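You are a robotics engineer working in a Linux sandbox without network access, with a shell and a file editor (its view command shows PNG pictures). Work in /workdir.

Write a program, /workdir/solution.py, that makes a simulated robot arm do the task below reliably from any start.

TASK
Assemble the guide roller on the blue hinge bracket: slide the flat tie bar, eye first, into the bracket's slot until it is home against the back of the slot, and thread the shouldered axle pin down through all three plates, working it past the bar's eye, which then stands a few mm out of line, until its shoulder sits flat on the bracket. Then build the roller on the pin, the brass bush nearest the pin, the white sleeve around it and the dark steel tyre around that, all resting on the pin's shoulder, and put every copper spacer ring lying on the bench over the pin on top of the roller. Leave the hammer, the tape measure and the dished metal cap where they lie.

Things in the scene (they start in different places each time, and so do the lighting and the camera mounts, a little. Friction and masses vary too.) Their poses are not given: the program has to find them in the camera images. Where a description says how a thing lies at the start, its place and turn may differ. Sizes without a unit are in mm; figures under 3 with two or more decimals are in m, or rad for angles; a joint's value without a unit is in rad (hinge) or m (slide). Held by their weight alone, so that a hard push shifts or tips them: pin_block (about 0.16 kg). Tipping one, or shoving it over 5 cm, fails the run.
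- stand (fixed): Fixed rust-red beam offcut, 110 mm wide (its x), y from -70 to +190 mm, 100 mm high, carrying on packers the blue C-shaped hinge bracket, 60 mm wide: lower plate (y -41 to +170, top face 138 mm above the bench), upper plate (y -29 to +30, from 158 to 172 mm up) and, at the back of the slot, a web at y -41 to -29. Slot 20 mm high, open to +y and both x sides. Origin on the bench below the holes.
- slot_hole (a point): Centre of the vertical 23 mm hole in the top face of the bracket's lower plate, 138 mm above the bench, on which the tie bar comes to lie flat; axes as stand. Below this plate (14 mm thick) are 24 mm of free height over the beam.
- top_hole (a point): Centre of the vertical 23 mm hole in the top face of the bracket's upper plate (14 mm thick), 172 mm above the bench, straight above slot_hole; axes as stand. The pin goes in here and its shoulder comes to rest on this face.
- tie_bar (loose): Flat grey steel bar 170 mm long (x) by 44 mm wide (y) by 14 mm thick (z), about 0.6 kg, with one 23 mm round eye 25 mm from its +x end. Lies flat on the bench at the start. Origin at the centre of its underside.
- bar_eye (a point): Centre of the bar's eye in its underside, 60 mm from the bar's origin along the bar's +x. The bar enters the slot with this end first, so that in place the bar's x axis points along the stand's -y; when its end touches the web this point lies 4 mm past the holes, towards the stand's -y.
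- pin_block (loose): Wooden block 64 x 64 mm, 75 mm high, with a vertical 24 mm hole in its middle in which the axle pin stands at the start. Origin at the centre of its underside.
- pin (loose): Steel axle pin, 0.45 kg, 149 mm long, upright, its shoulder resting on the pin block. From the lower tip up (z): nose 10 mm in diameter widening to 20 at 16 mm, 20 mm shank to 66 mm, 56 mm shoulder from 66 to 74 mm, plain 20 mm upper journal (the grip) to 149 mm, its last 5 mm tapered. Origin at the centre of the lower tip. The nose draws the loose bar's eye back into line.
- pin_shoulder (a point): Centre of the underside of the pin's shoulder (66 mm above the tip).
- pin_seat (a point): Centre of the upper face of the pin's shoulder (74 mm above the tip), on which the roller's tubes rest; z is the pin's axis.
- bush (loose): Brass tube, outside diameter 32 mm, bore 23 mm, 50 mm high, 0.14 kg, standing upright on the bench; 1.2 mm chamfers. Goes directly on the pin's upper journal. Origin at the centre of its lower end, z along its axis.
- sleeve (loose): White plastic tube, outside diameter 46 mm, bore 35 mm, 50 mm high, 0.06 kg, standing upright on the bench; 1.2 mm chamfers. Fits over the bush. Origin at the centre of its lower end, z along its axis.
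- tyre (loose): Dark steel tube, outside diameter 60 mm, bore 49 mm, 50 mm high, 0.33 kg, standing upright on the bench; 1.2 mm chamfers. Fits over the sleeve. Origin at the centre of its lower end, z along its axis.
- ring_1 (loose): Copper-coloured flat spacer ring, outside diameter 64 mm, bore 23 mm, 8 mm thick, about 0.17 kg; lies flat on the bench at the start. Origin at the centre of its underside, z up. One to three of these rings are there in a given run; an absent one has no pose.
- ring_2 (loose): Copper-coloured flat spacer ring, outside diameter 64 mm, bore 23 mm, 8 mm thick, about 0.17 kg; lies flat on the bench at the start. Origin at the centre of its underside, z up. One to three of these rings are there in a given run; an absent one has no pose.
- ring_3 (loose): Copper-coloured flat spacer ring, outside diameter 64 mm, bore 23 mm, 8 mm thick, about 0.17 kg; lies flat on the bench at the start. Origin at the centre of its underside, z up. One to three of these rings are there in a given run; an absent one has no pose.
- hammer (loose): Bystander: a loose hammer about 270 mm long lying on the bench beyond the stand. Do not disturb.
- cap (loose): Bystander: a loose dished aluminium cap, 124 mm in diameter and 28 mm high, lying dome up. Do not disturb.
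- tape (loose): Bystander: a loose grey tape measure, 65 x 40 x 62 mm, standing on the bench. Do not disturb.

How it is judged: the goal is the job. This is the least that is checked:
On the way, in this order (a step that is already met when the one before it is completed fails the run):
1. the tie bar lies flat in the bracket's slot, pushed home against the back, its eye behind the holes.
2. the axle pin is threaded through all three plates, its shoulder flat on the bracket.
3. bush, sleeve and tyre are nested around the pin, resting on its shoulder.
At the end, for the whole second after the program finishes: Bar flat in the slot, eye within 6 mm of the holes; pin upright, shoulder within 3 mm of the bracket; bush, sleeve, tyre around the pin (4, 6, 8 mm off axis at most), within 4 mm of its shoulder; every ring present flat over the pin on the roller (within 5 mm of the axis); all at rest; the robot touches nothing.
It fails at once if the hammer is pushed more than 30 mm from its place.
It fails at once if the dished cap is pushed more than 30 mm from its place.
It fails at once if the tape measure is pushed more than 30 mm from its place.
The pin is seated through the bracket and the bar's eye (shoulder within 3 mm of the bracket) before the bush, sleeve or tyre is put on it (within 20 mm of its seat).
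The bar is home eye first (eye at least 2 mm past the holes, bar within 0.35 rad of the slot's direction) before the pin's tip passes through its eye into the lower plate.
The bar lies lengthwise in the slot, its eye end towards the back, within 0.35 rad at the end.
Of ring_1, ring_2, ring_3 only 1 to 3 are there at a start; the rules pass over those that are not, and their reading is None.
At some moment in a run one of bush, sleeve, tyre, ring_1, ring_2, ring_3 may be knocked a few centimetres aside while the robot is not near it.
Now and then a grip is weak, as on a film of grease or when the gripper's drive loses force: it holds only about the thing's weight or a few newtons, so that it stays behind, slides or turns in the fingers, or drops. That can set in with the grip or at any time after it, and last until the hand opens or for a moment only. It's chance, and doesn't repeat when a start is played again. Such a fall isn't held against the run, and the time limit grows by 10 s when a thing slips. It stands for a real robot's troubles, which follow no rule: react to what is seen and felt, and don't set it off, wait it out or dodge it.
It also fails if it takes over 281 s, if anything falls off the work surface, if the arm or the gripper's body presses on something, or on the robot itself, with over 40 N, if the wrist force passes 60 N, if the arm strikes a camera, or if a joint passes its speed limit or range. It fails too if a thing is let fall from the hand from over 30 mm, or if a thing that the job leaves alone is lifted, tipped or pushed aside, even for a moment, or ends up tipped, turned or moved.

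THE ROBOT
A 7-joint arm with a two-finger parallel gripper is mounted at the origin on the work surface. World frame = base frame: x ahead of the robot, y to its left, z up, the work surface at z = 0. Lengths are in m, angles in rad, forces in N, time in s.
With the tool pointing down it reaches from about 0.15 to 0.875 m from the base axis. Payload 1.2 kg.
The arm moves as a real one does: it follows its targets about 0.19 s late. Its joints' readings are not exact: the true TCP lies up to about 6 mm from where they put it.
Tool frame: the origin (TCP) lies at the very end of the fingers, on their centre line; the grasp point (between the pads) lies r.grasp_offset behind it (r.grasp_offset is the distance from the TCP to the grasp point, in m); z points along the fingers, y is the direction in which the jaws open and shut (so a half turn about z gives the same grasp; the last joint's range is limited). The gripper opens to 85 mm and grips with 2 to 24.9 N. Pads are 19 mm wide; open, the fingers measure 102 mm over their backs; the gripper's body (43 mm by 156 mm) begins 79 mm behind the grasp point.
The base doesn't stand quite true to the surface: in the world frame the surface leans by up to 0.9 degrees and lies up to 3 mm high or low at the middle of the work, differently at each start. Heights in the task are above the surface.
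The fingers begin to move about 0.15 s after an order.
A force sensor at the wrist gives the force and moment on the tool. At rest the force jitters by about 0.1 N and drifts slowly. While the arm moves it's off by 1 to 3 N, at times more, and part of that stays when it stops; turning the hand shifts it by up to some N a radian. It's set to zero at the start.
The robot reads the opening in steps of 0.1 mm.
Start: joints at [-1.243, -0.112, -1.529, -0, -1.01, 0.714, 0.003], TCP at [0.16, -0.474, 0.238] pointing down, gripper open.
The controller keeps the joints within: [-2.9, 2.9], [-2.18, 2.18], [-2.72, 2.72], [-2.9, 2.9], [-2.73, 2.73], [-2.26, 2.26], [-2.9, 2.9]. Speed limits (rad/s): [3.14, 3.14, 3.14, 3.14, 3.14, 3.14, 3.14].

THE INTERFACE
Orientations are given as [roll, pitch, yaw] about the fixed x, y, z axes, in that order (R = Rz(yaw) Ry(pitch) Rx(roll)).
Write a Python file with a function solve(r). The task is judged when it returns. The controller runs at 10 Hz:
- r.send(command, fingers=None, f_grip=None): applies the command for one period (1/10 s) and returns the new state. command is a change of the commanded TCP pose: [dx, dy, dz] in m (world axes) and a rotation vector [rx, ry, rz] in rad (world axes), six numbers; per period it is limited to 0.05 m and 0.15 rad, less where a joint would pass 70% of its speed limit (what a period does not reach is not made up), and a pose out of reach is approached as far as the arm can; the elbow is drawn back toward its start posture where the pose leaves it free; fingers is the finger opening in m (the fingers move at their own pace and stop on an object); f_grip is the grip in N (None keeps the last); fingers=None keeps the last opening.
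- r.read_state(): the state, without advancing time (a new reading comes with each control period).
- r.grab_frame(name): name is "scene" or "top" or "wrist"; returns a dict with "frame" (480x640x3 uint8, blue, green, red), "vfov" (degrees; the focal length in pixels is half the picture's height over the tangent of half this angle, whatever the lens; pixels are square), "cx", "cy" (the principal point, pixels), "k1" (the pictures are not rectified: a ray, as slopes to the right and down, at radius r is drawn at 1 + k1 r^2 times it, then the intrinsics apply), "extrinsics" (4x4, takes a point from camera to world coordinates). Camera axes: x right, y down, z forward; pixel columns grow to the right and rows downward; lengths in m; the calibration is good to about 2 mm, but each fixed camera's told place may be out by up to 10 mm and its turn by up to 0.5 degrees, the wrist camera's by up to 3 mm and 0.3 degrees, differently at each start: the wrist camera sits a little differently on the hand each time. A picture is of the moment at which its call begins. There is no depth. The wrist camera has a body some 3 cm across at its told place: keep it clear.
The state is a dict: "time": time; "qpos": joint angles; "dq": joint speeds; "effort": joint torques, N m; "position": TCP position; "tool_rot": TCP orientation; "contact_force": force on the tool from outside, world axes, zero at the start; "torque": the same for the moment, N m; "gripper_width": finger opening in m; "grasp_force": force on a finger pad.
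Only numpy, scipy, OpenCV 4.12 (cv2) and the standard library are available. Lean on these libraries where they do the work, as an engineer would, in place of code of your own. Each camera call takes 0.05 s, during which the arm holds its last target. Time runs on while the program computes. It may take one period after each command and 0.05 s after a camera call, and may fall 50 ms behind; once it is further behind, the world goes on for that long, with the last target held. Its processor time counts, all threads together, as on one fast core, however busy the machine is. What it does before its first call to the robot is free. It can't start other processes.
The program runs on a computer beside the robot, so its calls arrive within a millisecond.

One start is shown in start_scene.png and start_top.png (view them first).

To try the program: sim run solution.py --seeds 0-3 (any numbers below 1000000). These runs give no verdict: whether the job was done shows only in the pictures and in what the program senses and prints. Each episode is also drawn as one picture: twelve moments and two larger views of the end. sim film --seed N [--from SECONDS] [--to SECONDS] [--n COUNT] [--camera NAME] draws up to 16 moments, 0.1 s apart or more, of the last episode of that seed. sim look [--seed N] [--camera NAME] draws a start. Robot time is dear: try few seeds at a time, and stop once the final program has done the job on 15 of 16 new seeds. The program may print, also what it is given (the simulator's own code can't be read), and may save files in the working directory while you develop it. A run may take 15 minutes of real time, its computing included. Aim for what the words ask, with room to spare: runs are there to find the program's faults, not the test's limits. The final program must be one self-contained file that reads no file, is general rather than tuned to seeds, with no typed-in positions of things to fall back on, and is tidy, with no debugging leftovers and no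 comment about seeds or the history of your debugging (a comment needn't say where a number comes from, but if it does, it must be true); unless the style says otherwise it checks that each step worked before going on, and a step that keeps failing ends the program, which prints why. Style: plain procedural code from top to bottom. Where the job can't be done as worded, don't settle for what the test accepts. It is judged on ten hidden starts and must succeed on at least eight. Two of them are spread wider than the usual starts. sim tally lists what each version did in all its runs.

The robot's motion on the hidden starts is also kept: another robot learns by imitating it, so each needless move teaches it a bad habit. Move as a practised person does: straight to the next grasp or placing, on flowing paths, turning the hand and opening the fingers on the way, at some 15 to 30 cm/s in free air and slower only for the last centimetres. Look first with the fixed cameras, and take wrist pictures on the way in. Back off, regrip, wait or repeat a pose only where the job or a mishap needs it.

View /workdir/start_scene.png

View /workdir/start_top.png

```bash
cd /workdir; ls -la; sim --help; nproc; python3 -c "import cv2,scipy,numpy;print(cv2.__version__,scipy.__version__,numpy.__version__)"
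```

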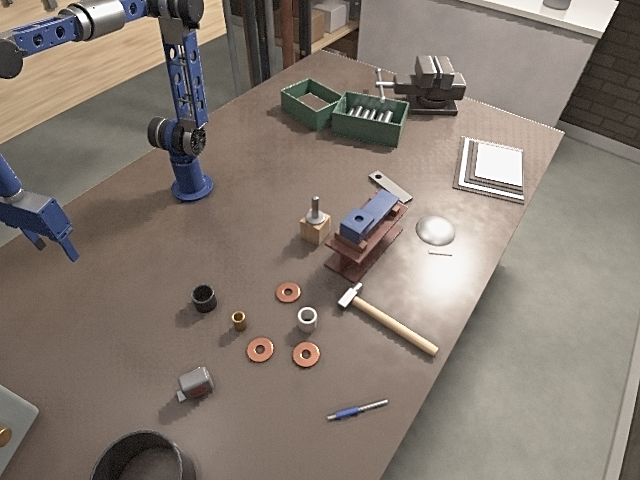

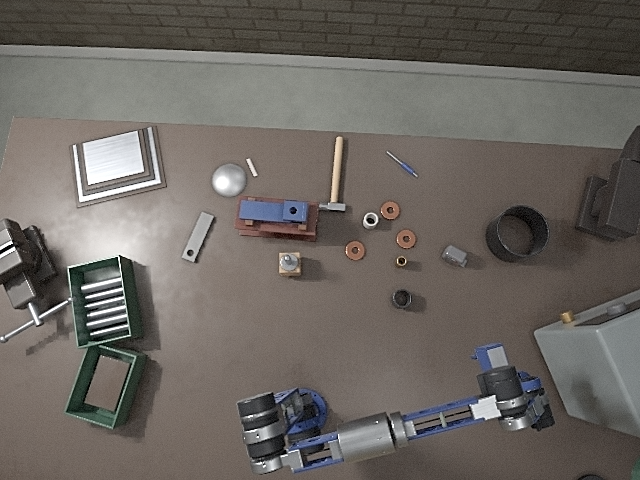

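```text
total 920
drwxr-xr-x  3 agent agent   4096 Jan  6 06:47 .
drwxr-xr-x 23 root  root    4096 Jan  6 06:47 ..
drwxr-xr-x  2 agent agent   4096 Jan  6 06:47 pics
-rw-r--r--  1 agent agent 457096 Jan  1  1970 start_scene.png
-rw-r--r--  1 agent agent 468931 Jan  1  1970 start_top.png
usage: sim [-h] {run,look,film,tally} ...

positional arguments:
  {run,look,film,tally}

options:
  -h, --help            show this help message and exit
4
4.12.0 1.16.1 2.3.5
```

```bash
cd /workdir; for c in run look film tally; do sim $c --help; done; ls pics; for s in 0 1 2 3 4 5; do sim look --seed $s --camera top; done; sim look --seed 0 --camera wrist; ls pics
```

```text
usage: sim run [-h] [--seeds SEEDS] [--film] program

positional arguments:
  program

options:
  -h, --help     show this help message and exit
  --seeds SEEDS
  --film
usage: sim look [-h] [--seed SEED] [--camera CAMERA]

options:
  -h, --help       show this help message and exit
  --seed SEED
  --camera CAMERA
usage: sim film [-h] [--seed SEED] [--from START] [--to STOP] [--n N]
                [--camera CAMERA]

options:
  -h, --help       show this help message and exit
  --seed SEED
  --from START
  --to STOP
  --n N
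  --camera CAMERA
usage: sim tally [-h] [program]

positional arguments:
  program

options:
  -h, --help  show this help message and exit
picture: /workdir/pics/look_1.png
picture: /workdir/pics/look_2.png
picture: /workdir/pics/look_3.png
picture: /workdir/pics/look_4.png
picture: /workdir/pics/look_5.png
picture: /workdir/pics/look_6.png
picture: /workdir/pics/look_7.png
look_1.png
look_2.png
look_3.png
look_4.png
look_5.png
look_6.png
look_7.png
```

```bash
cd /workdir; python3 -c "
import cv2,numpy as np
I=[cv2.imread(f'pics/look_{i}.png') for i in range(1,8)]
print([i.shape for i in I])
cv2.imwrite('m.png',np.vstack([np.hstack(I[0:2]),np.hstack(I[2:4]),np.hstack(I[4:6])]))"
```

View /workdir/m.png

View /workdir/pics/look_7.png

```text
[(480, 640, 3), (480, 640, 3), (480, 640, 3), (480, 640, 3), (480, 640, 3), (480, 640, 3), (480, 640, 3)]
```

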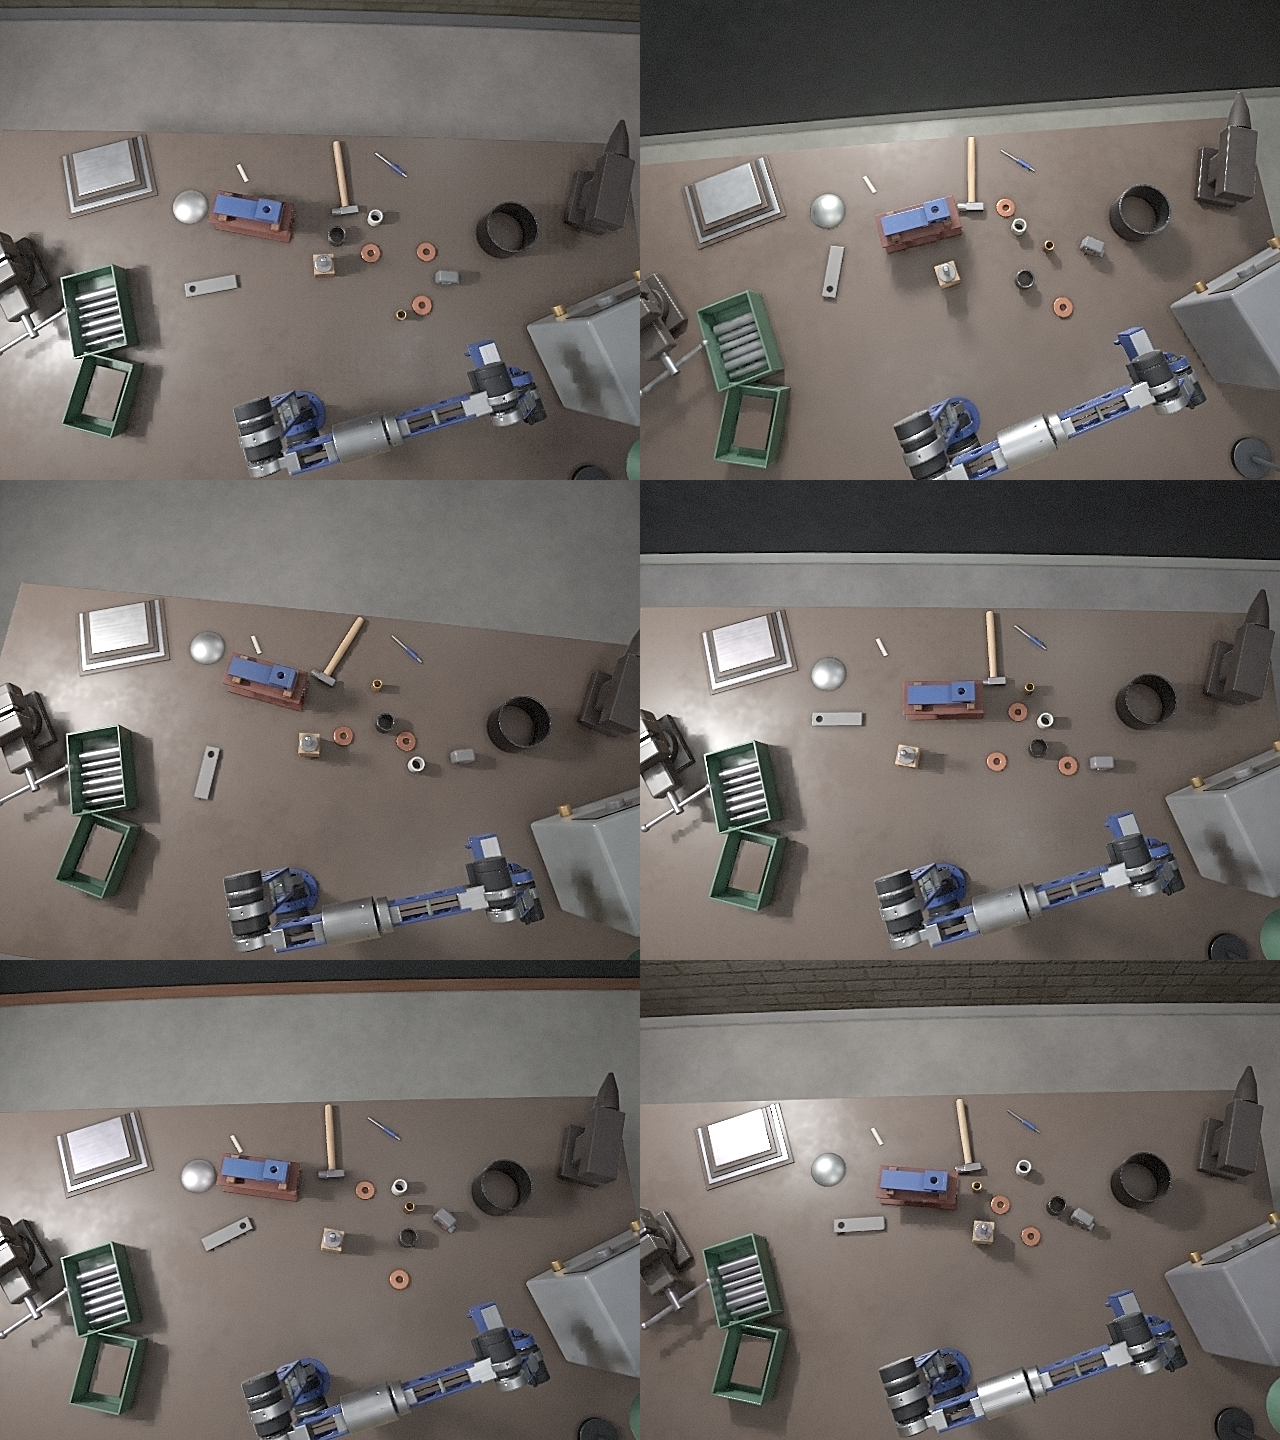

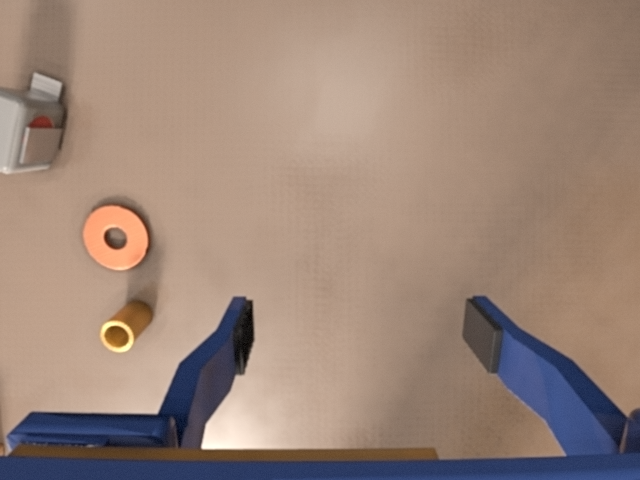

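```bash
cd /workdir; mkdir -p d; cat > probe0.py <<'E'
import numpy as np, pickle, os, glob
def solve(r):
    s=r.read_state()
    fr={n:r.grab_frame(n) for n in ('top','scene','wrist')}
    n=len(glob.glob('/workdir/d/start_*.pkl'))
    np.set_printoptions(precision=4,suppress=True)
    print(s, r.grasp_offset, [a for a in dir(r) if a[0]!='_'])
    for k,f in fr.items(): print(k,{a:b for a,b in f.items() if a!='frame'})
    pickle.dump((s,fr),open('/workdir/d/start_%d.pkl'%int(abs(fr['top']['extrinsics'][0,3])*1e7),'wb'))
E
time sim run probe0.py --seeds 0-1; ls d pics
```

```text
seed 0: ran (1.45 s)
  peaks (forces smoothed over 0.04 s; joint_speed as a share of its limit): {'wrist_N': 0.13, 'joint_speed': 0.01}
  printed:
    {'time': 0.0, 'qpos': array([-1.24  , -0.1078, -1.5338,  0.0001, -1.0157,  0.7119,  0.0035]), 'dq': array([-0.0014,  0.0014, -0.0034, -0.0003, -0.0057, -0.0191,  0.0004]), 'effort': array([ -0.0459, -12.7084,  15.2773,  -0.5221,   1.298 ,   0.0073,
             0.0074]), 'position': array([ 0.16  , -0.4704,  0.2338]), 'tool_rot': array([ 3.1416, -0.0119,  1.8981]), 'contact_force': array([0., 0., 0.]), 'torque': array([-0.0029, -0.0019, -0.0044]), 'grasp_force': 0.0, 'gripper_width': 0.08458800000000001} 0.0115 ['PlanningError', 'grab_frame', 'grasp_offset', 'read_state', 'send']
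    top {'vfov': 55.897799214820985, 'cx': 323.7042531313739, 'cy': 239.37577904675277, 'k1': -0.041885490962875055, 'extrinsics': array([[ 0.0168, -0.9757,  0.2185,  0.2296],
           [-0.9998, -0.0154,  0.0085, -0.0683],
           [-0.0049, -0.2186, -0.9758,  1.5136],
           [ 0.    ,  0.    ,  0.    ,  1.    ]])}
    scene {'vfov': 62.841810713193375, 'cx': 315.92527250397416, 'cy': 244.1383839422484, 'k1': -0.06516918494364145, 'extrinsics': array([[ 0.8088,  0.4539, -0.3741,  0.9106],
           [ 0.5881, -0.6154,  0.5248, -0.5908],
           [ 0.008 , -0.6444, -0.7646,  0.8973],
           [ 0.    ,  0.    ,  0.    ,  1.    ]])}
    wrist {'vfov': 61.090848054868864, 'cx': 316.89646349047945, 'cy': 243.62346145673968, 'k1': -0.04788636695242282, 'extrinsics': array([[-0.9464, -0.3114, -0.0852,  0.1979],
           [-0.3229,  0.9121,  0.2525, -0.5317],
           [-0.0009,  0.2665, -0.9638,  0.3858],
           [ 0.    ,  0.    ,  0.    ,  1.    ]])}
seed 1: ran (1.45 s)
  peaks (forces smoothed over 0.04 s; joint_speed as a share of its limit): {'wrist_N': 0.11, 'joint_speed': 0.0}
  printed:
    {'time': 0.0, 'qpos': array([-1.2459, -0.1078, -1.5338,  0.0028, -1.0158,  0.7113,  0.0035]), 'dq': array([-0.0028,  0.0014, -0.0016, -0.0015,  0.0006, -0.0132,  0.0007]), 'effort': array([  0.1754, -12.79  ,  15.2851,  -0.2287,   1.2914,   0.0196,
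             0.0073]), 'position': array([ 0.1583, -0.4711,  0.2338]), 'tool_rot': array([ 3.1388, -0.0115,  1.8926]), 'contact_force': array([0., 0., 0.]), 'torque': array([ 0.0043, -0.0099,  0.0029]), 'grasp_force': 0.0, 'gripper_width': 0.08458800000000001} 0.0115 ['PlanningError', 'grab_frame', 'grasp_offset', 'read_state', 'send']
    top {'vfov': 55.897799214820985, 'cx': 323.7042531313739, 'cy': 239.37577904675277, 'k1': -0.041885490962875055, 'extrinsics': array([[-0.0871, -0.9732,  0.2126,  0.2422],
           [-0.9962,  0.0855, -0.0167, -0.0322],
           [-0.0019, -0.2133, -0.977 ,  1.4933],
           [ 0.    ,  0.    ,  0.    ,  1.    ]])}
    scene {'vfov': 62.841810713193375, 'cx': 315.92527250397416, 'cy': 244.1383839422484, 'k1': -0.06516918494364145, 'extrinsics': array([[ 0.8353,  0.424 , -0.3499,  0.9074],
           [ 0.5494, -0.6679,  0.5021, -0.5607],
           [-0.0208, -0.6117, -0.7908,  0.8916],
           [ 0.    ,  0.    ,  0.    ,  1.    ]])}
    wrist {'vfov': 61.090848054868864, 'cx': 316.89646349047945, 'cy': 243.62346145673968, 'k1': -0.04788636695242282, 'extrinsics': array([[-0.9482, -0.307 , -0.0813,  0.1955],
           [-0.3176,  0.9136,  0.2538, -0.5326],
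           [-0.0037,  0.2665, -0.9638,  0.3858],
           [ 0.    ,  0.    ,  0.    ,  1.    ]])}
2 run
d:
start_2296353.pkl
start_2421742.pkl

pics:
look_1.png
look_2.png
look_3.png
look_4.png
look_5.png
look_6.png
look_7.png

real	0m3.470s
user	0m0.025s
sys	0m0.004s
```

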